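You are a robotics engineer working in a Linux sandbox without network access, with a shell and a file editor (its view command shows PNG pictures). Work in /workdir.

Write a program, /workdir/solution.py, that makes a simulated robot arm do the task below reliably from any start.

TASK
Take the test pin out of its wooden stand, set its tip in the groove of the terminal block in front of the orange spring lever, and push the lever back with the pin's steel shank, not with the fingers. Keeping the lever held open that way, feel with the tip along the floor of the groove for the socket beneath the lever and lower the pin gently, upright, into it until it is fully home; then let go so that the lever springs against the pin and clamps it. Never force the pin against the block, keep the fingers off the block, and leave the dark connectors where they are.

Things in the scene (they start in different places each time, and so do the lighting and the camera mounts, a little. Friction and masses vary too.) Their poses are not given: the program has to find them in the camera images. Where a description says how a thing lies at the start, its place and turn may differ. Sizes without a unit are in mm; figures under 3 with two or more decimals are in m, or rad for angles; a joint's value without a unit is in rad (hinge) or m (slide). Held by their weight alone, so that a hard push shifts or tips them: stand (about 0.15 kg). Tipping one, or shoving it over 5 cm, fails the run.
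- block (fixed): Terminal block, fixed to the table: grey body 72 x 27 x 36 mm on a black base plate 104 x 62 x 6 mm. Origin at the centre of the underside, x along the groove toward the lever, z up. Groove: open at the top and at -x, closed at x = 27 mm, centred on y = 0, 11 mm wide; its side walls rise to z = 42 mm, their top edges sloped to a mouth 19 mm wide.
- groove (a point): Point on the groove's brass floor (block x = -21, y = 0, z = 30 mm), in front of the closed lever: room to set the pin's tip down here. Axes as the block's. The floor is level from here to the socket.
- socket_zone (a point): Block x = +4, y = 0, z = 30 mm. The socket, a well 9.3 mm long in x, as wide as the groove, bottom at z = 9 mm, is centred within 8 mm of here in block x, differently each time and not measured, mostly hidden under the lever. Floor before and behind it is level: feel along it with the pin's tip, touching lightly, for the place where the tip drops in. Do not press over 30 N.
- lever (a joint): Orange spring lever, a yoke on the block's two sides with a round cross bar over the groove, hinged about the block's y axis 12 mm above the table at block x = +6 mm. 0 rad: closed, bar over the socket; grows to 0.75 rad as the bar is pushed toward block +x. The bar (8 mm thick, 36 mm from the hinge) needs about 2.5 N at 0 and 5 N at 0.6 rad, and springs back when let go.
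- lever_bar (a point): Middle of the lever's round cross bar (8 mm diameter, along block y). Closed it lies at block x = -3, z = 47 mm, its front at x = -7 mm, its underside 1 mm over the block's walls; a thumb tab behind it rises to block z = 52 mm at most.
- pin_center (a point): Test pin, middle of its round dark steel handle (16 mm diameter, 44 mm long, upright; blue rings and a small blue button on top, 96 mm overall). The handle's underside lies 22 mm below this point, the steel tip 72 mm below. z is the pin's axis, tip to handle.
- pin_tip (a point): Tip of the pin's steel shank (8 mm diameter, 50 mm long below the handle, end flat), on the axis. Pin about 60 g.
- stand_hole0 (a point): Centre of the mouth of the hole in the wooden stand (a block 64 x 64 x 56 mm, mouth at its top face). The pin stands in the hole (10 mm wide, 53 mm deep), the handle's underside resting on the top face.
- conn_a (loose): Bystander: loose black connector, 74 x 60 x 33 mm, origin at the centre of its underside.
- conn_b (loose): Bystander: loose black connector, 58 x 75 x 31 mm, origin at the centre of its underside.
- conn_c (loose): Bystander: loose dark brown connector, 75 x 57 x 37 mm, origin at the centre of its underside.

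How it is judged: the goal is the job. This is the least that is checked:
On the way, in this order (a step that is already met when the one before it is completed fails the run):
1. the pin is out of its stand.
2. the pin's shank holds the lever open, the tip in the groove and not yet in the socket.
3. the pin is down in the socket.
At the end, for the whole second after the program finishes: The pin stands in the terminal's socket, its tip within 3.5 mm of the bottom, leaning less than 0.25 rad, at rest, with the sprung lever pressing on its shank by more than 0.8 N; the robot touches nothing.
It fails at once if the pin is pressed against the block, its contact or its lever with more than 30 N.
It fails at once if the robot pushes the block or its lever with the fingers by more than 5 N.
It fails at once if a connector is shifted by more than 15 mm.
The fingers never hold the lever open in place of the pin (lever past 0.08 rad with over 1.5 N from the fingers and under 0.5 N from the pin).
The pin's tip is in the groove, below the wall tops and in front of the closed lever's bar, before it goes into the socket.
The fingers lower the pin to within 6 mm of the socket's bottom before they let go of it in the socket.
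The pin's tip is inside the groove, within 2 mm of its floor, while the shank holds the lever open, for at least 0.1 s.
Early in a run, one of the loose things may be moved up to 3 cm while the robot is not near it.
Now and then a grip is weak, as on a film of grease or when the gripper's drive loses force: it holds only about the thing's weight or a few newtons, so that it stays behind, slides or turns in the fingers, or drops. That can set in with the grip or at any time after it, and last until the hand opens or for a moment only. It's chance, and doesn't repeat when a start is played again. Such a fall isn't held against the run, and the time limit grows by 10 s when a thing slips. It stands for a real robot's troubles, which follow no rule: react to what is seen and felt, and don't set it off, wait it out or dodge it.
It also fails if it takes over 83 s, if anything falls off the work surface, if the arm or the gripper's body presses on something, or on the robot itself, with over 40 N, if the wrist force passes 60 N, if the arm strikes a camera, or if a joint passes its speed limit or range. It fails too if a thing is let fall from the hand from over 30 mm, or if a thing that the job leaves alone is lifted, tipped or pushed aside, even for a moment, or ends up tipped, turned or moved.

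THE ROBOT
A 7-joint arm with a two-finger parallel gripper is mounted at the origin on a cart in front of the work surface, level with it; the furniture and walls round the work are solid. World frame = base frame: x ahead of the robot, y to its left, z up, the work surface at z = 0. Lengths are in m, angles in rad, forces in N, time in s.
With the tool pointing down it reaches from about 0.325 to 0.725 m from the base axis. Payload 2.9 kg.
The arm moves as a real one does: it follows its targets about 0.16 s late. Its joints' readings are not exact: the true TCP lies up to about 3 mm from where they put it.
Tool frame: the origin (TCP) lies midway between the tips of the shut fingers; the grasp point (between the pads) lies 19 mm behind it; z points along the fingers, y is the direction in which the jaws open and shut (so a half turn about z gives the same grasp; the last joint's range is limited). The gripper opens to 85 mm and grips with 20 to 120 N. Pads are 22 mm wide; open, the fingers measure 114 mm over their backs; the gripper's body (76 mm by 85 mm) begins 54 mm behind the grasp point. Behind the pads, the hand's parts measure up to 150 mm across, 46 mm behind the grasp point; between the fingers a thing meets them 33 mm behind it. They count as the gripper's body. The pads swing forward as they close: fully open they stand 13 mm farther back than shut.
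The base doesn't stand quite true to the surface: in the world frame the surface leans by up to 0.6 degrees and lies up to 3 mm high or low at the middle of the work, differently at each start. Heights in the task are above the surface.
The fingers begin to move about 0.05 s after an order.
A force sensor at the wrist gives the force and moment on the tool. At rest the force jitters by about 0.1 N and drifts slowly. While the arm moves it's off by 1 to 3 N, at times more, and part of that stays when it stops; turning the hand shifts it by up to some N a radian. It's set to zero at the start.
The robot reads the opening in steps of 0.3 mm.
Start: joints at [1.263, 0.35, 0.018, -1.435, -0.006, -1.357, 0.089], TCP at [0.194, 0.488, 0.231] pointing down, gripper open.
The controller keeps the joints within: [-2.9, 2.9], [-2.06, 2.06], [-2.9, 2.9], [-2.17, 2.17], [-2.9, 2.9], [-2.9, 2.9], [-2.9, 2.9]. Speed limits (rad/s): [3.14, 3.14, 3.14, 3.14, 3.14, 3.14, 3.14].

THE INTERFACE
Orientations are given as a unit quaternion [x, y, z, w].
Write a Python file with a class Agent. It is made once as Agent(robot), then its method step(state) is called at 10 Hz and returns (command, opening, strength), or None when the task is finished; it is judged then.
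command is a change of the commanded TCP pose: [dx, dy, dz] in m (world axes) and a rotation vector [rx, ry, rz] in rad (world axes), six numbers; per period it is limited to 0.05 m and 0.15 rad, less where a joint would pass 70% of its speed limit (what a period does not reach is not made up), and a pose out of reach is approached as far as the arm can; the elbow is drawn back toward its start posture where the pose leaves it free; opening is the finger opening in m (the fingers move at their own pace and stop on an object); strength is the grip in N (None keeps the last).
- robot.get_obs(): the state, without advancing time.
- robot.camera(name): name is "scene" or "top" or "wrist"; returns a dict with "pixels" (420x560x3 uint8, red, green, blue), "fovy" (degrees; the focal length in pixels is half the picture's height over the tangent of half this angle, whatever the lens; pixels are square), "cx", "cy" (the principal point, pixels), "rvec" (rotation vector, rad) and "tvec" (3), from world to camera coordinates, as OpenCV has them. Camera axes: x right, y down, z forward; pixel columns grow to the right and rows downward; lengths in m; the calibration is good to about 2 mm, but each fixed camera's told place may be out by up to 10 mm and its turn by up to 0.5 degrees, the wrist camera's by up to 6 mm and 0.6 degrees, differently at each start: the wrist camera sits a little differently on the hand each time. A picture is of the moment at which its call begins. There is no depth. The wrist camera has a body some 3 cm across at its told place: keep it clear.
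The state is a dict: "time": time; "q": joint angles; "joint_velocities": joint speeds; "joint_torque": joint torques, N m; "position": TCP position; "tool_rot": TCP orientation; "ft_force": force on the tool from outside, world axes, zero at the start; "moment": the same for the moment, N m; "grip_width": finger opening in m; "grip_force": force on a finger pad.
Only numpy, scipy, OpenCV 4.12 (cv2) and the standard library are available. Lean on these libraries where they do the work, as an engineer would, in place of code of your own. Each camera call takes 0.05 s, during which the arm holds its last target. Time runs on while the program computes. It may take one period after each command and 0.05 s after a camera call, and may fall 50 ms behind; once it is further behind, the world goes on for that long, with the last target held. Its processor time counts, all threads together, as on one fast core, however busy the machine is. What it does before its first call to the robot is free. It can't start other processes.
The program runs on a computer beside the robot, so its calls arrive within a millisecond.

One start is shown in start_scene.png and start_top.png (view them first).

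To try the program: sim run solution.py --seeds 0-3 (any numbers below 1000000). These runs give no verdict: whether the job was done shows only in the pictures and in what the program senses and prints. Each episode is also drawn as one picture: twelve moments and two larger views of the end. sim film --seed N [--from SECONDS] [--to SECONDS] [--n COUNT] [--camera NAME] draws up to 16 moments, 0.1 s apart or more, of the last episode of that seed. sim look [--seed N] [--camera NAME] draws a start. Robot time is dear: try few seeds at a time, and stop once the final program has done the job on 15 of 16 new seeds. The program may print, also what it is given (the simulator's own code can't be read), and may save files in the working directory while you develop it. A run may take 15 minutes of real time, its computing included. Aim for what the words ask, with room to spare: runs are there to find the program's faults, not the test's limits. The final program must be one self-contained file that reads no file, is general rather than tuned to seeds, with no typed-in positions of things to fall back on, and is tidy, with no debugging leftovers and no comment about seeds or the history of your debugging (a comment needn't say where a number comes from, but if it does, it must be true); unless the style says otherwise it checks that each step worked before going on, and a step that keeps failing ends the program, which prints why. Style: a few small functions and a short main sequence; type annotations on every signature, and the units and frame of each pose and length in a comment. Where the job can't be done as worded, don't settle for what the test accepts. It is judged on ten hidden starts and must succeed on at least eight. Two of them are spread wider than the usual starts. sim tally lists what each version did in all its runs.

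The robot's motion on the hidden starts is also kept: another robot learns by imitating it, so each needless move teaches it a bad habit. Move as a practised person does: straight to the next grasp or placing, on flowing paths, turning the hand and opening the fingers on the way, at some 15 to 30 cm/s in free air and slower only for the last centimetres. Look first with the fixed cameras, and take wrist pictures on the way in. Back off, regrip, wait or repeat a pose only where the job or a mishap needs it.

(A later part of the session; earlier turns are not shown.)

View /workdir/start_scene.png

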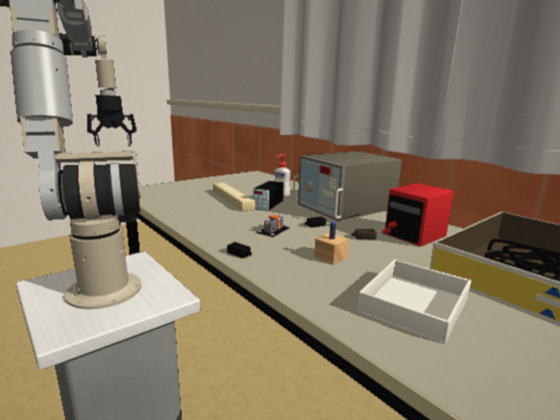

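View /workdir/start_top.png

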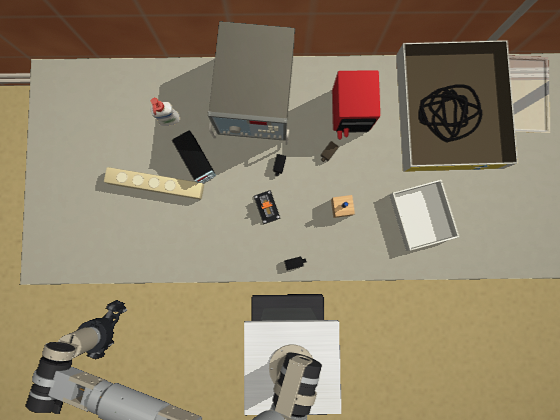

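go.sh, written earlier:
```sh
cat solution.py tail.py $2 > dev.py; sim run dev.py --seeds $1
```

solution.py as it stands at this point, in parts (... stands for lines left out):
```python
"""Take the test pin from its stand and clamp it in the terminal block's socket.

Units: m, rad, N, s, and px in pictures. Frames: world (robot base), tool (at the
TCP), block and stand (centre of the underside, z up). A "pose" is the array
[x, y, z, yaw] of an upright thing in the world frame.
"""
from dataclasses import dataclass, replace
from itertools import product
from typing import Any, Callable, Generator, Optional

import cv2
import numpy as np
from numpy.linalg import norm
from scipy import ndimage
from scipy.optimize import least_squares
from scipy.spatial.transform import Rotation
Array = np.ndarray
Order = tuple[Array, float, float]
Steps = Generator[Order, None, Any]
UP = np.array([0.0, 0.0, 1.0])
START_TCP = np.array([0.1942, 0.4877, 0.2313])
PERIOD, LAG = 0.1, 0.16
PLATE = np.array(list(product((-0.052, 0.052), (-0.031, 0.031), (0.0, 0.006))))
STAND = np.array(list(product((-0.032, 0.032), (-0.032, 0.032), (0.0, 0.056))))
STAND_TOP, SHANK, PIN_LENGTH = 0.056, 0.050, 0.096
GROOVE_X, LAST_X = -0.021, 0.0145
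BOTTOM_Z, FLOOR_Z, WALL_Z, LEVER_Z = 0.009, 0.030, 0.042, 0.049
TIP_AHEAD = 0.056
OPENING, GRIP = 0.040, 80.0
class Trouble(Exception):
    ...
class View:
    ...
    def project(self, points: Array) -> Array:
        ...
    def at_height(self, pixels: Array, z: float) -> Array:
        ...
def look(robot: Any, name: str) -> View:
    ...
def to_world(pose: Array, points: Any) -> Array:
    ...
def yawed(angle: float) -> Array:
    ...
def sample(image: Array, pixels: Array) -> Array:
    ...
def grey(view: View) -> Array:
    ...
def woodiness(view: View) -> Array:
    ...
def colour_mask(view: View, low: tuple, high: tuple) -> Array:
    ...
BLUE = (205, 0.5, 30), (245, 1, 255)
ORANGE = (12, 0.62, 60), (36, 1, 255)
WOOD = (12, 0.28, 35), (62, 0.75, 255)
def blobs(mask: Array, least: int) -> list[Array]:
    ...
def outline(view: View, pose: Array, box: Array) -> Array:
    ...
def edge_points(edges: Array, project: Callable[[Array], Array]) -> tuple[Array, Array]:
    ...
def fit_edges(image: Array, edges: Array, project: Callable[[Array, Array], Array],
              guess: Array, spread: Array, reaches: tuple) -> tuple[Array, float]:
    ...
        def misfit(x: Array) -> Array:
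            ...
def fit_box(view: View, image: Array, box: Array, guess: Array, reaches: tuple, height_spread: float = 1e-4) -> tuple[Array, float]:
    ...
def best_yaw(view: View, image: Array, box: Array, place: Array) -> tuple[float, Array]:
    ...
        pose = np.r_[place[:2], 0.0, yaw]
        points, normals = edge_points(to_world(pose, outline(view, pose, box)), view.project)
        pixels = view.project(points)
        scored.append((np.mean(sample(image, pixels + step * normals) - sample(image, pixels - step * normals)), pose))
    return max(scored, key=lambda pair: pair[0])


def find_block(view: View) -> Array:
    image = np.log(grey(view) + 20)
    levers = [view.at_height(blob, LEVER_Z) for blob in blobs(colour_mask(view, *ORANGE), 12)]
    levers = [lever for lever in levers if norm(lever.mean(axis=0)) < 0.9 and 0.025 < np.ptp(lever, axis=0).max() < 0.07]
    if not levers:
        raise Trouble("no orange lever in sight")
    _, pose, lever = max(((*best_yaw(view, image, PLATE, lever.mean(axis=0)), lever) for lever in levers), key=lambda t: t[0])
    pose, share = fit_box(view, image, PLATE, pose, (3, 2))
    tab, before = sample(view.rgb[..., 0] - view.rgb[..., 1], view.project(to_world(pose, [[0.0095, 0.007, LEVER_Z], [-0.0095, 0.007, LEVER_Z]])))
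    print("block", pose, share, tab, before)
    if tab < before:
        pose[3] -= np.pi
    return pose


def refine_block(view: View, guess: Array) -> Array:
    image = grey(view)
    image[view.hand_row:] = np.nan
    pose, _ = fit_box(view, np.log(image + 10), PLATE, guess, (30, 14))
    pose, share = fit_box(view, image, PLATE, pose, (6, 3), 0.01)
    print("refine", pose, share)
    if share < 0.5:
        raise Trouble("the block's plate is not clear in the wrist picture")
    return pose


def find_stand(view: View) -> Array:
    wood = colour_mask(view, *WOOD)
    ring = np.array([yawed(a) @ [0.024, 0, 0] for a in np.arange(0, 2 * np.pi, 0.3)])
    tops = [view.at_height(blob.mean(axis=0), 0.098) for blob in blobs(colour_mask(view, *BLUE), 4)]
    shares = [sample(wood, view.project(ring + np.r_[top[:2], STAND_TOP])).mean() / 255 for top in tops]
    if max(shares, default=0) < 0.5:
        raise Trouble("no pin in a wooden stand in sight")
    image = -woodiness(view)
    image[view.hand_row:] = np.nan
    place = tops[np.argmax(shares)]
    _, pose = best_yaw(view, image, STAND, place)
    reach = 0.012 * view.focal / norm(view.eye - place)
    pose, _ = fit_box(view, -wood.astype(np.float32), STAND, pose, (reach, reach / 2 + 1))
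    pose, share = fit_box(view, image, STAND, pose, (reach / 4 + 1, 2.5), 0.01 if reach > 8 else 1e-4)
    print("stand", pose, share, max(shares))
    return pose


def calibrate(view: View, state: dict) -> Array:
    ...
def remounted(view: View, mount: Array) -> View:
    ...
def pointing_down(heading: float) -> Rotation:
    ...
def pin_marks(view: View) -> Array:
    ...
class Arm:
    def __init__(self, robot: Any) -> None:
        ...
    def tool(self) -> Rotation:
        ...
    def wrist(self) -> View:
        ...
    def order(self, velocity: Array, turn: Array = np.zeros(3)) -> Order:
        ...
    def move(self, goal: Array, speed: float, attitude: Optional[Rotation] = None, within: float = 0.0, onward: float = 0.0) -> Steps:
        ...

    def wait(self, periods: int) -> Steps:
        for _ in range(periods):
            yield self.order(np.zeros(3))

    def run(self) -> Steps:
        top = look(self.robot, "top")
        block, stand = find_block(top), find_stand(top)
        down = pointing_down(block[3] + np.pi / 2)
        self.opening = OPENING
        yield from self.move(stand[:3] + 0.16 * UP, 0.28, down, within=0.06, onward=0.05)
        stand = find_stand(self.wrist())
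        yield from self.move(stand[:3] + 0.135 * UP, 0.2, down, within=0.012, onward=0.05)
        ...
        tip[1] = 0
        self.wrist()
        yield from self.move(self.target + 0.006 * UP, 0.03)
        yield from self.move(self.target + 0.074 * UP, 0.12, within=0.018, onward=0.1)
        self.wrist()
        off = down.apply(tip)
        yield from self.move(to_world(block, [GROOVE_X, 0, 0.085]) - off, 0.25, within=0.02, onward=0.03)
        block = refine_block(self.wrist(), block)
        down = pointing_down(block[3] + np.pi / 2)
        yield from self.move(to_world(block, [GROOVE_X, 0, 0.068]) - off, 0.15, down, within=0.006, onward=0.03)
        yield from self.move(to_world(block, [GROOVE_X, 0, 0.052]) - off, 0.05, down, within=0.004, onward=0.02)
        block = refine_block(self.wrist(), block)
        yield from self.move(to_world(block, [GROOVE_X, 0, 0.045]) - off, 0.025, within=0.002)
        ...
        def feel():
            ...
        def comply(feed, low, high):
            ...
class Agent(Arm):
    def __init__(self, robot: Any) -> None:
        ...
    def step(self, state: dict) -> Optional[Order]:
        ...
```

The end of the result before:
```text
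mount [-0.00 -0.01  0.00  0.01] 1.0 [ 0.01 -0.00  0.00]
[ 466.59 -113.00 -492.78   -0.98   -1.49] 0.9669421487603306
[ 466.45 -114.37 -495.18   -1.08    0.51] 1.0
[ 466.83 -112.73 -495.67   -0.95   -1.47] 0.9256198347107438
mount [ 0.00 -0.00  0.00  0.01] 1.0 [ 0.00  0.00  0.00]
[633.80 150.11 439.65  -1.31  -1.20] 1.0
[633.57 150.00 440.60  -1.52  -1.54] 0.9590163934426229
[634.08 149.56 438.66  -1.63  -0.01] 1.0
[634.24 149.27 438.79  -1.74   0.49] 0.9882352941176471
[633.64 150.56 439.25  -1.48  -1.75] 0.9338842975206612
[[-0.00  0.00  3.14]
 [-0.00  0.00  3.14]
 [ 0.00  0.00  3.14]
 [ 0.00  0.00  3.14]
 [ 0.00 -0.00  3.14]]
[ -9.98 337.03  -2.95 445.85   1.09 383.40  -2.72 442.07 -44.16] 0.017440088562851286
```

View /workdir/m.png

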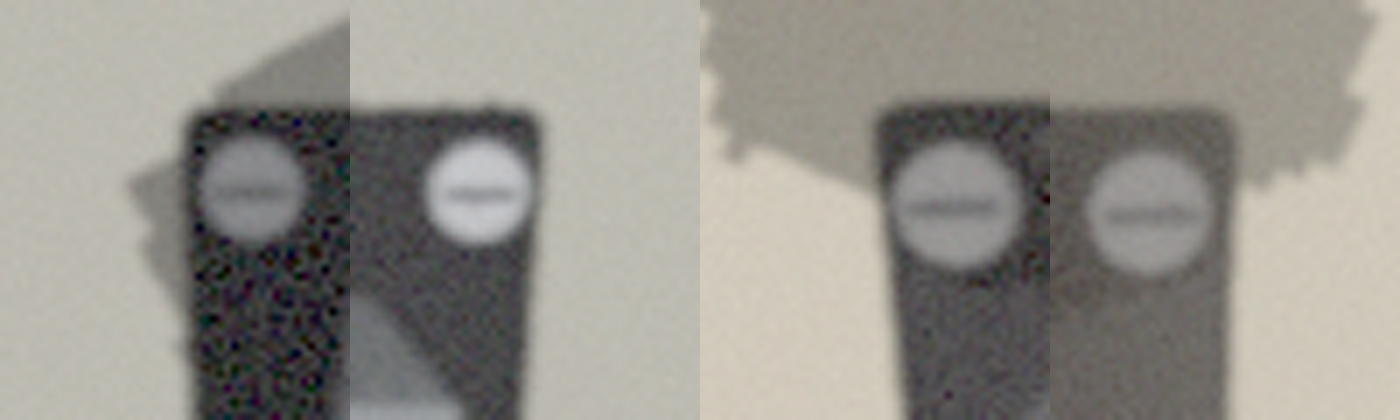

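```bash
cd /workdir; cat > solution.py <<'E'
"""Take the test pin from its stand and clamp it in the terminal block's socket.

Units: m, rad, N and s; px in pictures.
Frames: world (robot base); tool (at the TCP, the wrist camera on its +x side);
block and stand (centre of the underside, z up).
A "pose" is [x, y, z, yaw] of an upright thing in the world frame.
The hand's "angles" are (heading, pitch): the world direction of tool x, and the
lean from pointing straight down, about the axis along which the jaws open.
"""
from dataclasses import dataclass, replace
from itertools import product
from typing import Any, Callable, Generator, Optional, Sequence

import cv2
import numpy as np
from numpy.linalg import norm
from scipy import ndimage
from scipy.optimize import least_squares
from scipy.spatial.transform import Rotation

Array = np.ndarray
Order = tuple[Array, float, float]  # pose change (m, rad, world), opening (m), grip (N)
Steps = Generator[Order, None, Any]  # a motion: one order per period

# Heights above the pin's tip (m).
PIN_CENTRE, PIN_RINGS, PIN_BUTTON = 0.072, (0.058, 0.090), 0.095
HANDLE_RADIUS = 0.008  # m
# Stand frame (m): top face, tip of the resting pin, corners.
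STAND_TOP, RESTING_TIP = 0.056, 0.006
STAND = np.array(list(product((-0.032, 0.032), (-0.032, 0.032), (0.0, STAND_TOP))))
# Block frame (m). The plate's rounded edges make its outline look 1.3 mm smaller.
PLATE = np.array(list(product((-0.05135, 0.05135), (-0.03035, 0.03035), (0.0, 0.006))))
GROOVE_X, SOCKET_X = -0.021, (-0.006, 0.0155)
FLOOR_Z, WALL_Z, LEVER_Z, SOCKET_DEPTH = 0.030, 0.042, 0.049, 0.021
LOWEST_TCP_Z = 0.057  # keeps the fingers off the lever
CARRY_Z = 0.085  # the pin's tip above the surface when carried (m)

START_TCP = np.array([0.1942, 0.4877, 0.2313])  # the controller's first target (m, world)
GRASP = np.array([0.0, 0.0, -0.016])  # where the handle's centre is held (m, tool)
WIDE, NARROW, AJAR = 0.085, 0.040, 0.026  # finger openings (m)
GRIP = 80.0  # N
TOUCH = 6.0  # force on the floor while feeling along it (N)
PERIOD = 0.1  # s
TURN_LENGTH = 0.2  # path length that a radian of turn counts for (m)
TRIES = 4
UP = np.array([0.0, 0.0, 1.0])

# Lowest and highest (hue in degrees, saturation, value).
BLUE = (205, 0.45, 26), (245, 1, 255)
ORANGE = (12, 0.62, 60), (36, 1, 255)
WOOD = (12, 0.28, 35), (62, 0.75, 255)


class Trouble(Exception):
    """A step keeps failing, or cannot be tried again: the program ends."""


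class Mishap(Exception):
    """A step failed and is worth another try."""


# ---------------------------------------------------------------- geometry

def yawed(angle: float) -> Array:
    """Rotation matrix for a turn about z."""
    return cv2.Rodrigues(angle * UP)[0]


def to_world(pose: Array, points: Sequence) -> Array:
    """Points of a thing's own frame in the world frame (m)."""
    return np.asarray(points) @ yawed(pose[3]).T + pose[:3]


def attitude(heading: float, pitch: float) -> Rotation:
    """The tool's orientation in the world frame."""
    return Rotation.from_euler("yxz", [-pitch, np.pi, heading])


def bearing(vector: Array) -> float:
    """Direction of a world vector seen from above."""
    return float(np.arctan2(vector[1], vector[0]))


def nearest_turn(angle: float, to: float, period: float = 2 * np.pi) -> float:
    """The angle, give or take whole periods, that lies nearest to another."""
    return angle + period * round((to - angle) / period)


# ------------------------------------------------------------------ vision

@dataclass
class View:
    """A picture and its camera; in the world frame unless said otherwise."""
    rgb: Array
    focal: float  # px
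    centre: Array  # principal point (px)
    axes: Array  # the camera's axes, as columns
    eye: Array  # the camera's place (m)
    hidden: Array  # mask of the pixels that the hand may cover

    def project(self, points: Array) -> Array:
        """Pixels of points (m)."""
        local = (points - self.eye) @ self.axes
        return local[..., :2] / local[..., 2:] * self.focal + self.centre

    def at_height(self, pixels: Array, z: float) -> Array:
        """Points (m) at which the pixels' rays reach the height z (m)."""
        rays = np.insert((pixels - self.centre) / self.focal, 2, 1.0, axis=-1) @ self.axes.T
        return self.eye + rays * (z - self.eye[2]) / rays[..., 2:]

    def grey(self) -> Array:
        return cv2.cvtColor(self.rgb, cv2.COLOR_RGB2GRAY)

    def mask(self, colour: tuple) -> Array:
        return cv2.inRange(cv2.cvtColor(self.rgb, cv2.COLOR_RGB2HSV), *colour)


def photograph(robot: Any, name: str) -> View:
    """A picture with its camera's told calibration."""
    shot = robot.camera(name)
    rgb = shot["pixels"].astype(np.float32)
    axes = Rotation.from_rotvec(shot["rvec"]).as_matrix().T
    focal = len(rgb) / 2 / np.tan(np.radians(shot["fovy"]) / 2)
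    return View(rgb, focal, np.array([shot["cx"], shot["cy"]]), axes, -axes @ shot["tvec"],
                np.zeros(rgb.shape[:2], bool))


def sample(image: Array, pixels: Array) -> Array:
    """Interpolated values at (column, row) positions."""
    return ndimage.map_coordinates(image, [pixels[..., 1], pixels[..., 0]], order=1, mode="nearest")


def blobs(mask: Array, least: int, gap: int = 1) -> list[Array]:
    """Pixels (column, row) of each patch of `least` px or more, joined over `gap` px."""
    _, labels = cv2.connectedComponents(cv2.dilate(mask, np.ones((gap, gap), np.uint8)))
    rows, columns = np.nonzero(mask)
    pixels, labels = np.c_[columns, rows], labels[rows, columns]
    return [pixels[labels == label] for label in np.flatnonzero(np.bincount(labels) >= least)]


def outline(view: View, pose: Array, box: Array) -> Array:
    """The edges of a box (m, own frame) that form its silhouette."""
    pixels = view.project(to_world(pose, box)).astype(np.float32)
    hull = cv2.convexHull(pixels, returnPoints=False)[:, 0]
    return np.stack([box[hull], box[np.roll(hull, -1)]], axis=1)


def edge_points(edges: Array, ends: Array) -> tuple[Array, Array]:
    """Points along edges (m) and their normals in the picture, given the edges' ends (px)."""
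    points, normals = [], []
    for (a, b), (du, dv) in zip(edges, ends[:, 1] - ends[:, 0]):
        length = np.hypot(du, dv)
        for share in np.linspace(0.1, 0.9, min(int(length / 2), 30)):
            points.append(a + share * (b - a))
            normals.append([dv / length, -du / length])
    return np.array(points), np.array(normals)


def fit_edges(image: Array, edges: Array, project: Callable[[Array, Array], Array], guess: Array,
              spread: Array, reaches: Sequence[float]) -> tuple[Array, float]:
    """Fit the parameters of project(parameters, points) so that the edges lie where the
    image brightens outward, searching over shrinking reaches (px) and skipping NaN pixels.
    Returns them and the share of the edges that fit."""
    best = guess
    for reach in reaches:
        points, normals = edge_points(edges, project(best, edges))
        offsets = np.arange(-reach, reach + 0.1, 0.2)
        scans = project(best, points)[:, None] + offsets[:, None] * normals[:, None]
        slope = ndimage.gaussian_filter1d(sample(image, scans), 4, order=1, mode="nearest")
        found = scans[np.arange(len(scans)), np.nan_to_num(slope).argmax(axis=1)]
        seen = np.isfinite(slope).all(axis=1)
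        if seen.sum() < 20:
            return best, 0.0

        def misfit(x: Array) -> Array:
            gaps = ((project(x, points) - found) * normals).sum(axis=1)[seen] * 7 / reach
            return np.r_[np.sign(gaps) * np.sqrt(np.log1p(gaps ** 2)), (x - guess) / spread]

        fit = least_squares(misfit, best, x_scale=spread, max_nfev=12, ftol=1e-3)
        best = fit.x
    return best, float(np.mean(abs(fit.fun[:-len(best)]) < 1.4))


def fit_box(view: View, image: Array, box: Array, guess: Array, reaches: Sequence[float],
            with_height: bool = False) -> tuple[Array, float]:
    """Pose of a box that is dark in the image, and the share of its outline that fits."""
    spread = np.array([0.02, 0.02, 0.01 if with_height else 1e-4, 0.1])
    return fit_edges(np.where(view.hidden, np.nan, image), outline(view, guess, box),
                     lambda pose, points: view.project(to_world(pose, points)),
                     guess, spread, reaches)


def best_yaw(view: View, image: Array, box: Array, place: Array) -> tuple[float, Array]:
    """Outline contrast and pose of the best turn of a dark box at a place (m, world)."""
    step = 0.004 * view.focal / norm(view.eye - place)
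    scored = []
    for yaw in np.arange(-np.pi / 2, np.pi / 2, 0.13):
        pose = np.r_[place[:2], 0.0, yaw]
        edges = to_world(pose, outline(view, pose, box))
        points, normals = edge_points(edges, view.project(edges))
        outer, inner = (sample(image, view.project(points) + s * normals) for s in (step, -step))
        scored.append((np.mean(outer - inner), pose))
    return max(scored, key=lambda pair: pair[0])


def find_block(view: View) -> Array:
    """Rough pose of the block: a dark plate round an orange lever whose tab points to +x."""
    image = np.log(view.grey() + 20)
    patches = [view.at_height(blob, LEVER_Z) for blob in blobs(view.mask(ORANGE), 12)]
    scored = [best_yaw(view, image, PLATE, patch.mean(axis=0)) for patch in patches
              if norm(patch.mean(axis=0)) < 0.85 and 0.02 < np.ptp(patch, axis=0).max() < 0.07]
    if not scored:
        raise Mishap("no orange lever in sight")
    pose, share = fit_box(view, image, PLATE, max(scored, key=lambda pair: pair[0])[1], (3, 2))
    if share < 0.5:
        raise Mishap("no base plate round the lever")
    redness = view.rgb[..., 0] - view.rgb[..., 1]
    tab = np.array([[0.0095, y, LEVER_Z] for y in (-0.007, 0.007)])
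    return max(pose, pose + [0, 0, 0, np.pi],
               key=lambda turned: sample(redness, view.project(to_world(turned, tab))).sum())


def refine_block(view: View, guess: Array) -> Array:
    """Exact pose of the block, from its plate's outline in a wrist picture."""
    pose, _ = fit_box(view, np.log(view.grey() + 10), PLATE, guess, (30, 14))
    pose, share = fit_box(view, view.grey(), PLATE, pose, (6, 3), with_height=True)
    if share < 0.7 or abs(pose[2]) > 0.015:
        raise Mishap("the block's plate is not clear in the wrist picture")
    return pose


def find_stand(view: View) -> Array:
    """Pose of the stand with the pin in it: a wooden box under a blue button."""
    wood = view.mask(WOOD) / 255
    red, _, blue = cv2.split(view.rgb)
    unlike_wood = blue * np.median(red[::8, ::8] / (blue[::8, ::8] + 1)) - red
    ring = [yawed(angle) @ [0.024, 0, STAND_TOP] for angle in np.arange(0, 2 * np.pi, 0.3)]
    for blob in sorted(blobs(view.mask(BLUE), 4), key=len, reverse=True):
        button = view.at_height(blob.mean(axis=0), RESTING_TIP + PIN_BUTTON)
        if sample(wood, view.project(button * [1, 1, 0] + ring)).mean() < 0.5:
            continue
        reach = 0.012 * view.focal / norm(view.eye - button)
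        _, pose = best_yaw(view, unlike_wood, STAND, button)
        pose, _ = fit_box(view, -wood, STAND, pose, (reach, reach / 2 + 1))
        pose, share = fit_box(view, unlike_wood, STAND, pose, (reach / 4 + 1, 2.5), reach > 8)
        if share > 0.55 and norm(pose[:2] - button[:2]) < 0.01:
            return pose
    raise Mishap("no pin in a wooden stand in sight")


def find_lying_pin(view: View, surface: float) -> Array:
    """Pose (handle's centre, yaw toward the tip) of the pin lying at a height (m, world)."""
    scale = view.focal / view.eye[2]
    for blob in blobs(view.mask(BLUE), 12, gap=int(0.036 * scale)):
        points = view.at_height(blob, surface + 1.6 * HANDLE_RADIUS)
        middle = points.mean(axis=0)
        axis = np.linalg.svd(points - middle, full_matrices=False)[2][0]
        low, high = np.percentile((points - middle) @ axis, (4, 96))
        if 0.028 < high - low < 0.046 and norm(middle) < 0.8:
            # A ring and the button mark the top, so the lone ring lies farther from the middle.
            lone_ring = max(low, high, key=abs)
            to_tip = axis * np.sign(lone_ring)
            centre = middle + to_tip * (abs(lone_ring) + PIN_RINGS[0] - PIN_CENTRE)
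            return np.r_[centre[:2], surface + HANDLE_RADIUS, bearing(to_tip)]
    raise Mishap("no fallen pin in sight")


def ring_rows(view: View) -> Array:
    """Picture rows (px) of the held pin's two rings; the view is in the tool frame."""
    lane = np.zeros(view.rgb.shape[:2], np.uint8)
    corners = np.array(list(product((-0.02, 0.025), (-0.007, 0.007), (-0.055, 0.03))))
    cv2.fillConvexPoly(lane, cv2.convexHull(view.project(corners).astype(np.int32)), 255)
    rows = sorted(blob[abs(blob[:, 0] - np.median(blob[:, 0])) < 6, 1].mean()
                  for blob in blobs(view.mask(BLUE) & lane, 50))
    if len(rows) < 2:
        raise Mishap("the pin's rings are not in sight between the fingers")
    return np.array(rows[:2])


def calibrate(view: View, opening: float) -> View:
    """Correct the wrist camera's mount (tool frame) by the outline of the wide open pads."""
    def shifted(error: Array) -> View:
        return replace(view, eye=view.eye + error[:3], axes=view.axes @ yawed(error[3]))

    pad = np.array([[[-0.0095, 0, -0.025], [-0.0095, 0, -0.016]],  # m, from the pad's face
                    [[-0.008, 0, -0.013], [0.008, 0, -0.013]],
                    [[0.0105, 0.0005, -0.013], [0.0105, 0.007, -0.013]]]) + [0, opening / 2, 0]
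    error, share = fit_edges(view.grey(), np.r_[pad, pad[:, ::-1] * [1, -1, 1]],
                             lambda error, points: shifted(error).project(points),
                             np.zeros(4), np.full(4, 0.01), (32, 32, 10, 3))
    if share < 0.7:
        raise Mishap("the fingers are not clear in the wrist picture")
    return shifted(error)


# --------------------------------------------------------------------- arm

@dataclass
class Hold:
    """How the pin lies between the fingers."""
    centre: Array  # the handle's centre (m, tool)
    turn: float  # of the shank, from tool z toward tool x

    def point(self, height: float, out: float = 0.0) -> Array:
        """A point (m, tool) `height` above the tip and `out` from the axis toward the camera."""
        return self.centre + Rotation.from_euler("y", self.turn).apply([out, 0, PIN_CENTRE - height])

    def slipped(self, slide: float, turn: float) -> "Hold":
        """The hold after the pin turned and slid up into the hand (m)."""
        turned = Hold(self.centre, self.turn + turn)
        return Hold(turned.point(PIN_CENTRE + slide), turned.turn)

    def rows(self, camera: View) -> Array:
        """Picture rows (px) at which the rings should appear."""
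        return camera.project(np.array([self.point(h, HANDLE_RADIUS) for h in PIN_RINGS]))[:, 1]


class Arm:
    """The robot's state, its commanded pose, and what the hand holds."""

    def __init__(self, robot: Any) -> None:
        self.robot = robot
        self.state = robot.get_obs()
        self.target = START_TCP.copy()  # commanded TCP (m, world)
        self.angles = np.array([self.tool.as_euler("xyz")[2], 0.0])
        self.velocity = np.zeros(5)  # of the target and of the angles times TURN_LENGTH (m/s)
        self.opening = WIDE
        self.camera: Optional[View] = None  # the wrist camera (tool frame)
        self.hold: Optional[Hold] = None
        self.row_bias = np.zeros(2)  # seen minus predicted ring rows at the grasp (px)

    @property
    def tool(self) -> Rotation:
        return Rotation.from_quat(self.state["tool_rot"])

    @property
    def tip(self) -> Array:
        """The held pin's tip (m, world)."""
        return self.state["position"] + self.tool.apply(self.hold.point(0.0))

    @property
    def grips_firmly(self) -> bool:
        return self.state["grip_force"] > GRIP / 3

    def order(self, velocity: Array) -> Order:
        """One period at a velocity (m/s, world), with or without that of the angles."""
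        if self.hold and self.state["grip_width"] < 0.01:
            self.hold = None
            raise Mishap("the pin slipped out of the fingers")
        self.velocity = np.pad(velocity, (0, 5 - len(velocity)))
        shift, before = self.velocity * PERIOD, attitude(*self.angles)
        self.target = self.target + shift[:3]
        self.angles = self.angles + shift[3:] / TURN_LENGTH
        turn = (attitude(*self.angles) * before.inv()).as_rotvec()
        return np.r_[shift[:3], turn], self.opening, GRIP

    def wait(self, periods: int) -> Steps:
        for _ in range(periods):
            yield self.order(np.zeros(3))

    def move(self, goal: Array, speed: float, angles: Optional[Sequence[float]] = None,
             within: float = 0.0) -> Steps:
        """Take the TCP to a goal (m, world), or pass on without a stop once `within` (m) of it."""
        angles = self.angles if angles is None else np.array(angles)
        while True:
            way = np.r_[goal - self.target, (angles - self.angles) * TURN_LENGTH]
            length = norm(way)
            if length < within + 1e-4:
                return
            pace = min(speed, np.sqrt(0.7 * (length + within)), length / PERIOD)
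            change = way / length * pace - self.velocity
            yield self.order(self.velocity + change * min(1, 0.08 / (norm(change) + 1e-9)))

    def carry(self, tip: Array, speed: float, heading: float, within: float = 0.0) -> Steps:
        """Like move, for the tip (m, world) of the pin held upright."""
        angles = heading, self.hold.turn
        yield from self.move(tip - attitude(*angles).apply(self.hold.point(0.0)), speed, angles, within)

    def calibrate_camera(self) -> None:
        self.state = self.robot.get_obs()
        view, to_tool = photograph(self.robot, "wrist"), self.tool.inv().as_matrix()
        told = replace(view, axes=to_tool @ view.axes, eye=to_tool @ (view.eye - self.state["position"]))
        self.camera = calibrate(told, self.state["grip_width"])

    def look(self) -> View:
        """A wrist picture; also follows any slip of the pin between the fingers."""
        self.state = self.robot.get_obs()
        view = photograph(self.robot, "wrist")
        camera = self.camera = replace(self.camera, rgb=view.rgb)
        if self.hold:
            rows = ring_rows(camera) - self.row_bias
            if abs(rows - self.hold.rows(camera)).max() > 1.5:
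                slip = least_squares(lambda x: self.hold.slipped(*x).rows(camera) - rows, [0.0, 0.0])
                self.hold = self.hold.slipped(*slip.x)
        gap = self.state["grip_width"] / 2 - HANDLE_RADIUS
        (left, row), (right, _) = camera.project(np.array([[0.012, -gap, 0], [0.012, gap, 0]])).astype(int)
        view.hidden[row:, :left] = view.hidden[row:, right:] = True
        return replace(view, axes=self.tool.as_matrix() @ camera.axes,
                       eye=self.state["position"] + self.tool.apply(camera.eye))

    def insist(self, attempt: Callable[[], Any]) -> Steps:
        """The result of a look, which is repeated at rest if it fails."""
        for _ in range(TRIES - 1):
            try:
                return attempt()
            except Mishap:
                yield from self.wait(2)
        return attempt()

    def grip(self, centre: Array, turn: float) -> Steps:
        """Close on the handle, whose centre (m, world) and turn in the hand are given."""
        self.opening = 0.0
        for _ in range(10):
            hold = Hold(self.tool.inv().apply(centre - self.state["position"]) * [1, 0, 1], turn)
            yield from self.wait(1)
            if self.grips_firmly:
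                break
        yield from self.wait(1)
        if not (self.grips_firmly and 0.01 < self.state["grip_width"] < 0.02):
            raise Mishap("the fingers have no firm grip on the handle")
        return hold

    def watch(self, hold: Hold) -> None:
        """Note how the pin looks in a fresh hold, to see any slip from now on."""
        self.look()
        self.row_bias = ring_rows(self.camera) - hold.rows(self.camera)
        self.hold = hold

    def release(self, opening: float) -> Steps:
        self.hold, self.opening = None, opening
        yield from self.wait(3)


class Feeler:
    """Moves the held pin by touch; places (m), speeds (m/s) and forces (N) in the block frame."""

    def __init__(self, arm: Arm, block: Array) -> None:
        self.arm, self.block, self.axes = arm, block, yawed(block[3])
        self.tare = arm.state["ft_force"].copy()
        self.excess = np.zeros(3)

    def sense(self) -> tuple[Array, Array]:
        """The tip's place and the force on the pin."""
        return ((self.arm.tip - self.block[:3]) @ self.axes,
                (self.arm.state["ft_force"] - self.tare) @ self.axes)

    def order(self, forward: float, downward: float, push: float, press: tuple[float, float]) -> Order:
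        """Feed, giving way sideways, to more than `push` along x, and outside `press` along z."""
        force = self.sense()[1]
        if norm(force) > 22:
            raise Mishap("the pin meets too much resistance")
        excess = force - np.clip(force, [-push, -1.5, press[0]], [1.5, 1.5, press[1]])
        give = (2e-4 * excess + 3e-5 * (excess - self.excess) / PERIOD) * [2.5, 2.5, 1]
        self.excess = excess
        return self.arm.order(self.axes @ (give + [forward, 0, -downward]))


# ----------------------------------------------------------------- the job

@dataclass
class Scene:
    """The latest poses of the block and the stand."""
    block: Array
    stand: Array

    def heading(self, now: float) -> float:
        """The nearest heading in the wrist's range that sets the jaws along the groove,
        so that the lever cannot twist the pin between the pads."""
        options = self.block[3] + np.pi * np.arange(-2.5, 2)
        return min((h for h in options
                    if max(abs(h - bearing(self.block)), abs(h - bearing(self.stand))) < 2.65),
                   key=lambda h: abs(h - now))


def take_from_stand(arm: Arm, scene: Scene) -> Steps:
    """Swoop down on the pin, looking on the way, grip it and draw it out."""
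    angles = scene.heading(arm.angles[0]), 0.0
    if norm((arm.target - scene.stand[:3])[:2]) > 0.02:
        yield from arm.move(to_world(scene.stand, 0.19 * UP), 0.28, angles, within=0.04)
        yield from arm.move(to_world(scene.stand, 0.15 * UP), 0.20, angles, within=0.018)
        scene.stand = yield from arm.insist(lambda: find_stand(arm.look()))
    arm.opening = NARROW
    if arm.target[2] > scene.stand[2] + 0.11:
        yield from arm.move(to_world(scene.stand, 0.118 * UP), 0.15, angles, within=0.008)
        scene.stand = yield from arm.insist(lambda: find_stand(arm.look()))
    centre = to_world(scene.stand, (RESTING_TIP + PIN_CENTRE) * UP)
    grasp = centre - attitude(*angles).apply(GRASP)
    yield from arm.move(grasp, 0.11, angles)
    yield from arm.wait(1)
    arm.watch((yield from arm.grip(centre, 0.0)))
    yield from arm.move(grasp + 0.006 * UP, 0.03)
    yield from arm.move(grasp + 0.03 * UP, 0.12, within=0.012)
    arm.look()
    if arm.hold.centre[2] > GRASP[2] + 0.004:
        yield from arm.release(NARROW)
        raise Mishap("the pin stays behind in its stand")
    for height in (STAND_TOP + 0.01, CARRY_Z):
        yield from arm.carry(to_world(scene.stand, height * UP), 0.15, angles[0], within=0.015)
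        arm.look()


def bring_over_groove(arm: Arm, scene: Scene) -> Steps:
    """Carry the tip to just above the groove, in front of the lever, looking on the way."""
    def toward(z: float, speed: float, within: float) -> Steps:
        heading = nearest_turn(scene.block[3] + np.pi / 2, arm.angles[0], np.pi)
        return arm.carry(to_world(scene.block, [GROOVE_X, 0, z]), speed, heading, within)

    yield from toward(CARRY_Z, 0.26, 0.016)
    scene.block = yield from arm.insist(lambda: refine_block(arm.look(), scene.block))
    yield from toward(WALL_Z + 0.024, 0.12, 0.008)
    yield from toward(WALL_Z + 0.010, 0.06, 0.004)
    scene.block = yield from arm.insist(lambda: refine_block(arm.look(), scene.block))
    yield from toward(WALL_Z + 0.004, 0.03, 0.0005)


def regrip(arm: Arm, wanted: Hold) -> Steps:
    """Take a fresh hold, at the wanted height on the handle, of the pin standing in the block."""
    hold, centre = arm.hold, arm.tip + PIN_CENTRE * UP
    print("The grip is weak: taking a fresh hold.")
    yield from arm.release(AJAR)
    yield from arm.move(arm.target + arm.tool.apply(hold.centre - wanted.centre)[2] * UP, 0.05)
    yield from arm.wait(2)
    arm.watch((yield from arm.grip(centre, hold.turn)))


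def touch_floor(feeler: Feeler) -> Steps:
    """Lower the tip on to the groove's floor. Returns whether the pin bears on it."""
    for _ in range(60):
        (_, _, z), force = feeler.sense()
        if z < FLOOR_Z - 0.003 or (z < FLOOR_Z + 0.004 and force[2] > 2):
            return force[2] > 2 and feeler.arm.grips_firmly
        speed = 0.014 if z > FLOOR_Z + 0.0055 else 0.003
        yield feeler.order(0, speed * np.clip(1 - force[2] / 4, 0, 1), 1.5, (-TOUCH, TOUCH))
    raise Mishap("the tip does not go into the groove")


def slide_to_socket(feeler: Feeler) -> Steps:
    """Slide along the floor, the shank pushing the lever back, until the hand sinks.
    Returns the floor's height (m, block), or None if it was the grip that gave way."""
    arm = feeler.arm
    arm.look()
    floor = feeler.sense()[0][2]
    for _ in range(160):
        (x, _, z), force = feeler.sense()
        if z < floor - 0.0025 or not arm.grips_firmly:
            arm.look()
            (x, _, z), _ = feeler.sense()
            return floor if z < floor - 0.0013 and x > SOCKET_X[0] else None
        if x > SOCKET_X[1]:
            break
        speed = 0.009 if x < SOCKET_X[0] - 0.002 else 0.005
        on_floor = force[2] > 2 and force[0] > -9
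        yield feeler.order(speed * on_floor, 0.003 * np.clip(1 - force[2] / 3, 0, 1), 9, (TOUCH, TOUCH))
    raise Mishap("the tip found no socket")


def find_socket(feeler: Feeler, wanted: Hold) -> Steps:
    """Get the tip into the socket's mouth. Returns the floor's height (m, block)."""
    arm = feeler.arm
    for _ in range(TRIES):
        if (yield from touch_floor(feeler)):
            floor = yield from slide_to_socket(feeler)
            if floor is not None:
                return floor
            back = GROOVE_X - feeler.sense()[0][0]
            yield from arm.move(arm.target + 0.0005 * UP, 0.02)
            yield from arm.move(arm.target + feeler.axes @ [back, 0, 0], 0.025)
        yield from arm.wait(2)
        arm.look()
        yield from regrip(arm, wanted)
    raise Trouble("the pin keeps slipping in the groove")


def lower_home(feeler: Feeler, bottom: float, wanted: Hold) -> Steps:
    """Lower the pin until it bears on the socket's bottom (height in m, block)."""
    arm = feeler.arm
    for _ in range(TRIES):
        for _ in range(80):
            (_, _, z), force = feeler.sense()
            clearance = arm.target[2] - feeler.block[2] - LOWEST_TCP_Z
            if clearance < 0 or (z < bottom + 0.001 and force[2] > 4):
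                arm.look()
                if clearance < 0 or feeler.sense()[0][2] < bottom + 0.001:
                    break
            speed = 0.014 if z > bottom + 0.0045 else 0.003
            yield feeler.order(0, speed * np.clip(2 - force[2] / 4, 0, 1), 5, (-TOUCH, 2 * TOUCH))
        short = feeler.sense()[0][2] - bottom
        if short < 0.0015:
            return
        if short > 0.005:
            raise Mishap("the pin sticks in the socket")
        yield from regrip(arm, wanted)
    raise Trouble("the pin does not go home")


def let_go(arm: Arm) -> Steps:
    """Leave the pin to the lever, draw back and see that it stays."""
    button = arm.tip + PIN_BUTTON * UP
    yield from arm.release(NARROW)
    yield from arm.move(arm.target + 0.06 * UP, 0.15)
    view = arm.look()
    if not any(norm(view.at_height(blob.mean(axis=0), button[2]) - button) < 0.02
               for blob in blobs(view.mask(BLUE), 50)):
        raise Trouble("the pin did not stay upright in the socket")


def pick_up_fallen(arm: Arm, scene: Scene, pin: Array) -> Steps:
    """Lay the fallen pin on the stand, where the hand has room to lean over it, grip it
    almost end on and raise it upright."""
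    def angles_at(pose: Array) -> tuple[float, float]:
        return bearing(pose) + np.clip(nearest_turn(pose[3] - bearing(pose), 0), -2.7, 2.7), 0.0

    under = 0.005 * UP  # from the fingertips to the lying pin's axis (m, world)
    yield from arm.move(pin[:3] + 0.08 * UP, 0.25, angles_at(pin))
    pin = yield from arm.insist(lambda: find_lying_pin(arm.look(), pin[2] - HANDLE_RADIUS))
    if (abs((pin - scene.block)[:3] @ yawed(scene.block[3])) < PLATE.max(axis=0) + 0.02).all():
        raise Trouble("the pin lies too near the block for the fingers")
    pin[3] = nearest_turn(pin[3], arm.angles[0])
    arm.opening = NARROW
    yield from arm.move(pin[:3] + 0.02 * UP, 0.15, within=0.01)
    yield from arm.move(pin[:3] - under, 0.05)
    yield from arm.wait(2)
    yield from arm.grip(pin[:3], np.pi / 2)

    heading = np.copysign(np.pi / 2, scene.stand[1])
    centre = to_world(scene.stand, (STAND_TOP + HANDLE_RADIUS) * UP)
    yield from arm.move(arm.target + 0.1 * UP, 0.2, within=0.02)
    yield from arm.move(centre + 0.03 * UP, 0.25, (heading, 0.0), within=0.008)
    yield from arm.move(centre - under, 0.05, (heading, 0.0))
    yield from arm.wait(2)
    yield from arm.release(AJAR)

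    hold = Hold(np.array([-0.0073, 0.0, -0.008]), 0.44)  # the pads' corners just clear the stand
    angles = heading, hold.turn - np.pi / 2
    grasp = centre - attitude(*angles).apply(hold.centre)
    yield from arm.move(grasp + 0.003 * UP, 0.15, angles)
    yield from arm.move(grasp, 0.02)
    yield from arm.wait(4)
    arm.watch((yield from arm.grip(centre, hold.turn)))
    yield from arm.move(grasp + 0.09 * UP, 0.15, within=0.03)
    yield from arm.carry(to_world(scene.stand, CARRY_Z * UP), 0.18, heading, within=0.02)


def fetch_again(arm: Arm, scene: Scene) -> Steps:
    """Get hold of the pin after losing it, be it in the stand or on the surface."""
    yield from arm.release(NARROW)
    if norm((arm.target - scene.stand[:3])[:2]) < 0.005 and arm.target[2] < 0.11 and abs(arm.angles[1]) < 0.3:
        return (yield from take_from_stand(arm, scene))
    for place in (arm.state["position"], scene.block, scene.stand):
        yield from arm.move(np.r_[place[:2], 0.22], 0.25, (arm.angles[0], 0.0))
        yield from arm.release(WIDE)
        view = arm.look()
        with suppress(Mishap):
            scene.stand = find_stand(view)
            fetch = take_from_stand(arm, scene)
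            break
        with suppress(Mishap):
            fetch = pick_up_fallen(arm, scene, find_lying_pin(view, scene.stand[2]))
            break
    else:
        raise Trouble("the pin is lost")
    yield from fetch


def job(arm: Arm) -> Steps:
    """The main sequence."""
    def survey() -> Scene:
        top = photograph(arm.robot, "top")
        return Scene(find_block(top), find_stand(top))

    scene = yield from arm.insist(survey)
    yield from arm.insist(arm.calibrate_camera)
    for attempt in range(TRIES):
        try:
            if arm.hold:
                yield from arm.carry(np.r_[arm.tip[:2], CARRY_Z], 0.05, arm.angles[0], within=0.02)
            else:
                yield from (fetch_again if attempt else take_from_stand)(arm, scene)
            wanted = arm.hold
            yield from bring_over_groove(arm, scene)
            feeler = Feeler(arm, scene.block)
            floor = yield from find_socket(feeler, wanted)
            yield from lower_home(feeler, floor - SOCKET_DEPTH, wanted)
            yield from let_go(arm)
            print("The pin is clamped in the socket.")
            return
        except Mishap as why:
            print(f"Mishap: {why}.")
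    raise Trouble(f"{TRIES} tries ended in a mishap")


class Agent:
    def __init__(self, robot: Any) -> None:
        self.arm = Arm(robot)
        self.steps = job(self.arm)

    def step(self, state: dict) -> Optional[Order]:
        self.arm.state = state
        try:
            return next(self.steps, None)
        except (Trouble, Mishap) as why:
            print(f"Stopped: {why}.")
            return None
E
sed -i 's/^from dataclasses/from contextlib import suppress\nfrom dataclasses/' solution.py
cat > tail.py <<'E'

# ---- development logging
import pickle as _pk, time as _tm
np.set_printoptions(precision=1, suppress=True, linewidth=200)
_Agent = Agent; _G = {}
def _wrap(name):
    f = globals()[name]
    def g(*a, **k):
        try: r = f(*a, **k)
        except Mishap as e: print(f"  {_G['t']:.1f} {name} FAILED", _G.get('share')); raise
        print(f"  {_G['t']:.1f} {name}", r*1e3, f"{_G['share']:.2f}"); return r
    globals()[name] = g
for _n in ("find_block", "find_stand", "refine_block", "find_lying_pin"): _wrap(_n)
_fe = fit_edges
def fit_edges(*a):
    r = _fe(*a); _G['share'] = r[1]; return r
_fi = Feeler.__init__
def _f(s, *a): _fi(s, *a); _G['f'] = s
Feeler.__init__ = _f
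class _Robot:
    def __init__(s, r): s.r = r; s.pics = []
    def get_obs(s): return s.r.get_obs()
    def camera(s, n):
        st = s.r.get_obs(); c = s.r.camera(n); s.pics.append((n, st, c)); return c
def _fault(s, st, names, o): return o
class Agent(_Agent):
    def __init__(s, r):
        super().__init__(_Robot(r)); s.name = f"data/run_{int(_tm.time()*1e6)%10**10}.pkl"; s.fh = open(s.name, 'wb'); s.n = 0; print(s.name); s.ph = None; s.h = None; s.F = []; s.tip = np.zeros(3)
    def step(s, st):
        _G['t'] = st['time']; o = super().step(st); a = s.arm
        g = s.steps; names = []
        while g is not None and hasattr(g, 'gi_code'): names.append(g.gi_code.co_name); g = g.gi_yieldfrom
        keep = {'target': a.target, 'angles': a.angles}
        if a.hold is not s.h:
            if a.hold: print(f"  {st['time']:.1f}", "SLIP" if s.h else "hold", a.hold.centre*1e3, f"{a.hold.turn:.3f}", a.row_bias); s.tip = a.hold.point(0)
            s.h = a.hold
        if 'f' in _G:
            f = _G['f']; keep['dbg'] = (f.block, s.tip, f.tare); s.F.append((st['ft_force']-f.tare)@f.axes)
            if names[-1] != s.ph:
                if s.ph in ('touch_floor', 'slide_to_socket', 'lower_home'):
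                    print(f"  {st['time']:.1f} end {s.ph}", (st['position']+a.tool.apply(s.tip)-f.block[:3])@f.axes*1e3, 'F', s.F[-1], 'med', np.median(s.F, 0), 'max', np.abs(s.F).max(0))
                s.ph = names[-1]; s.F = []
        _pk.dump((st, names, keep, a.robot.pics[s.n:]), s.fh); s.fh.flush(); s.n = len(a.robot.pics)
        return _fault(s, st, names, o)
E
sh go.sh 2-5
```

```text
seed 2: ran (22.2 s)
  peaks (forces smoothed over 0.04 s; joint_speed as a share of its limit): {'wrist_N': 19.35, 'joint_speed': 0.19}
  printed:
    data/run_8692332464.pkl
      0.0 find_block [ 452.   -71.8    0.  -414.8] 0.89
      0.0 find_stand [ 487.5  264.9    0.  1037.7] 0.76
      1.8 find_stand [ 480.   263.3   -0.6 1029.9] 1.00
      2.1 find_stand [ 479.5  263.2   -1.2 1031.2] 1.00
      3.3 hold [ -0.4   0.  -15.5] 0.000 [2.1 2.7]
    Mishap: the pin stays behind in its stand.
      5.3 hold [ -0.3  -0.  -15.1] 0.000 [2.6 3.3]
      7.6 refine_block [ 445.6  -72.7   -3.7 -417.5] 1.00
      8.2 refine_block [ 446.5  -71.8   -3.7 -418.6] 0.96
      10.4 end touch_floor [-21.1   0.   30.6] F [-0.8  0.2  2.7] med [-0.4  0.2  0.2] max [0.8 0.9 2.7]
      17.6 end slide_to_socket [11.7 -1.1 28. ] F [-6.8  0.6  2.2] med [-5.8  0.4  7. ] max [ 7.6  1.2 19.7]
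      19.9 end lower_home [11.5 -1.2  9.4] F [-8.9  1.1  6. ] med [-9.6  0.4  3.2] max [11.8  1.1  6. ]
    The pin is clamped in the socket.
seed 3: ran (24.9 s)
  peaks (forces smoothed over 0.04 s; joint_speed as a share of its limit): {'wrist_N': 17.5, 'joint_speed': 0.29}
  printed:
    data/run_8692332433.pkl
      0.0 find_block [548.5 106.3   0.   85.9] 0.89
      0.0 find_stand [ 548.5 -210.9   -0.  1158.7] 0.89
      3.4 find_stand [ 549.2 -199.2   -4.9 -421.1] 0.99
      3.8 find_stand [ 549.1 -199.3   -5.2 -425.1] 1.00
      4.9 hold [  0.1   0.  -15.7] 0.000 [1.1 1.2]
      7.1 refine_block [549.7 117.   -3.2  68.8] 1.00
      7.7 refine_block [549.  116.7  -4.6  67.7] 0.97
      10.1 end touch_floor [-21.    0.   30.1] F [0.1 0.2 2.8] med [ 0.1 -0.   0. ] max [0.6 0.5 2.8]
      20.4 end slide_to_socket [ 7.4  0.6 27.6] F [-9.6 -0.2  3.4] med [-7.  -0.3  3.5] max [10.3  0.8 16.8]
      22.6 end lower_home [6.8 0.8 9.3] F [-7.5 -0.7  5.3] med [-8.1 -0.1  3. ] max [9.4 0.7 5.3]
    The pin is clamped in the socket.
seed 4: ran (19.8 s)
  peaks (forces smoothed over 0.04 s; joint_speed as a share of its limit): {'wrist_N': 16.87, 'joint_speed': 0.2}
  printed:
    data/run_8692421864.pkl
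      0.0 find_block [ 508.1 -139.8    0.  -423.7] 1.00
      0.0 find_stand [ 477.8  149.2   -0.  -403.1] 1.00
      2.0 find_stand [ 485.4  147.4    0.  -401.2] 0.95
      2.4 find_stand [ 485.5  147.3   -0.  -403.4] 0.99
      3.5 hold [ -0.7   0.  -15.7] 0.000 [ 0.1 -0.7]
      4.2 SLIP [ -0.7   0.  -11.8] -0.005 [ 0.1 -0.7]
      5.6 refine_block [ 518.7 -142.1    1.  -431.2] 0.86
      6.2 refine_block [ 519.6 -141.9    1.4 -429.9] 0.99
      8.9 end touch_floor [-21.3  -0.   29. ] F [ 0.2 -0.   2.1] med [0.2 0.  0.2] max [0.7 0.4 2.1]
      15.2 end slide_to_socket [ 6.1  1.7 26.5] F [-11.   -1.3   4. ] med [-5.  -0.6  5.9] max [11.   1.3  9.1]
      17.5 end lower_home [5.2 1.4 7.7] F [-7.5 -1.4  4.2] med [-9.1 -1.6  3.7] max [11.   1.9  4.7]
    The pin is clamped in the socket.
seed 5: ran (49.1 s)
  peaks (forces smoothed over 0.04 s; joint_speed as a share of its limit): {'wrist_N': 17.59, 'joint_speed': 0.18}
  printed:
    data/run_8692445954.pkl
      0.0 find_block [ 512.3 -129.5    0.  -504.4] 0.98
      0.0 find_stand [ 478.3  202.3   -0.  1350.7] 0.89
      1.9 find_stand [ 479.1  205.6   -1.  1352.1] 0.95
      2.2 find_stand [ 478.9  205.1   -2.  -218.6] 0.96
      3.4 hold [ -0.3   0.  -15.5] 0.000 [1.8 2.6]
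      5.7 refine_block [ 515.9 -128.    -4.6 -512. ] 0.88
      6.2 refine_block [ 516.5 -128.5   -4.2 -509.5] 1.00
      8.9 end touch_floor [-21.2  -0.   29.5] F [-0.2  0.   2.8] med [-0.1 -0.1  0.3] max [0.3 0.5 2.8]
    Mishap: the tip found no socket.
      15.3 end slide_to_socket [15.8  0.5 29.1] F [-8.9 -0.6  6.9] med [-4.9 -0.3  7. ] max [ 9.   1.  10.4]
      16.4 refine_block [ 516.8 -128.    -4.3 -509.6] 0.99
      17.0 refine_block [ 516.2 -128.4   -4.4 -508.6] 1.00
      19.4 end touch_floor [-21.    0.   29.7] F [-0.5  0.2  2.2] med [-0.   0.  -0.1] max [0.5 0.3 2.2]
    Mishap: the tip found no socket.
      25.9 end slide_to_socket [15.9  0.2 29.3] F [-8.9 -0.2  7. ] med [-5.1 -0.1  7.4] max [ 8.9  0.8 18. ]
      27.0 refine_block [ 516.9 -128.    -4.3 -509.3] 0.95
      27.6 refine_block [ 516.2 -128.4   -4.4 -508.5] 1.00
      30.1 end touch_floor [-21.    0.   29.6] F [-0.9 -0.4  3.5] med [-0.1 -0.4  0.1] max [0.9 0.7 3.5]
    Mishap: the tip found no socket.
      36.8 end slide_to_socket [15.5  0.1 29.3] F [-8.9 -0.4  7.6] med [-5.  -0.4  7.9] max [ 8.9  1.1 18. ]
      37.9 refine_block [ 516.8 -128.    -4.3 -508.4] 0.98
      38.4 refine_block [ 516.2 -128.4   -4.4 -508. ] 1.00
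      41.1 end touch_floor [-21.    0.   29.6] F [-0.5  0.1  2.8] med [0.  0.2 0.4] max [0.5 0.5 2.8]
    Mishap: the tip found no socket.
    Stopped: 4 tries ended in a mishap.
      47.8 end slide_to_socket [15.6  0.  29.3] F [-8.8  0.3  7.8] med [-4.9  0.2  7.8] max [ 8.9  1.2 17.3]
seed 2 drawn, picture: /workdir/pics/film_15_2.png
seed 3 drawn, picture: /workdir/pics/film_15_3.png
seed 4 drawn, picture: /workdir/pics/film_15_4.png
seed 5 drawn, picture: /workdir/pics/film_15_5.png
4 run
```

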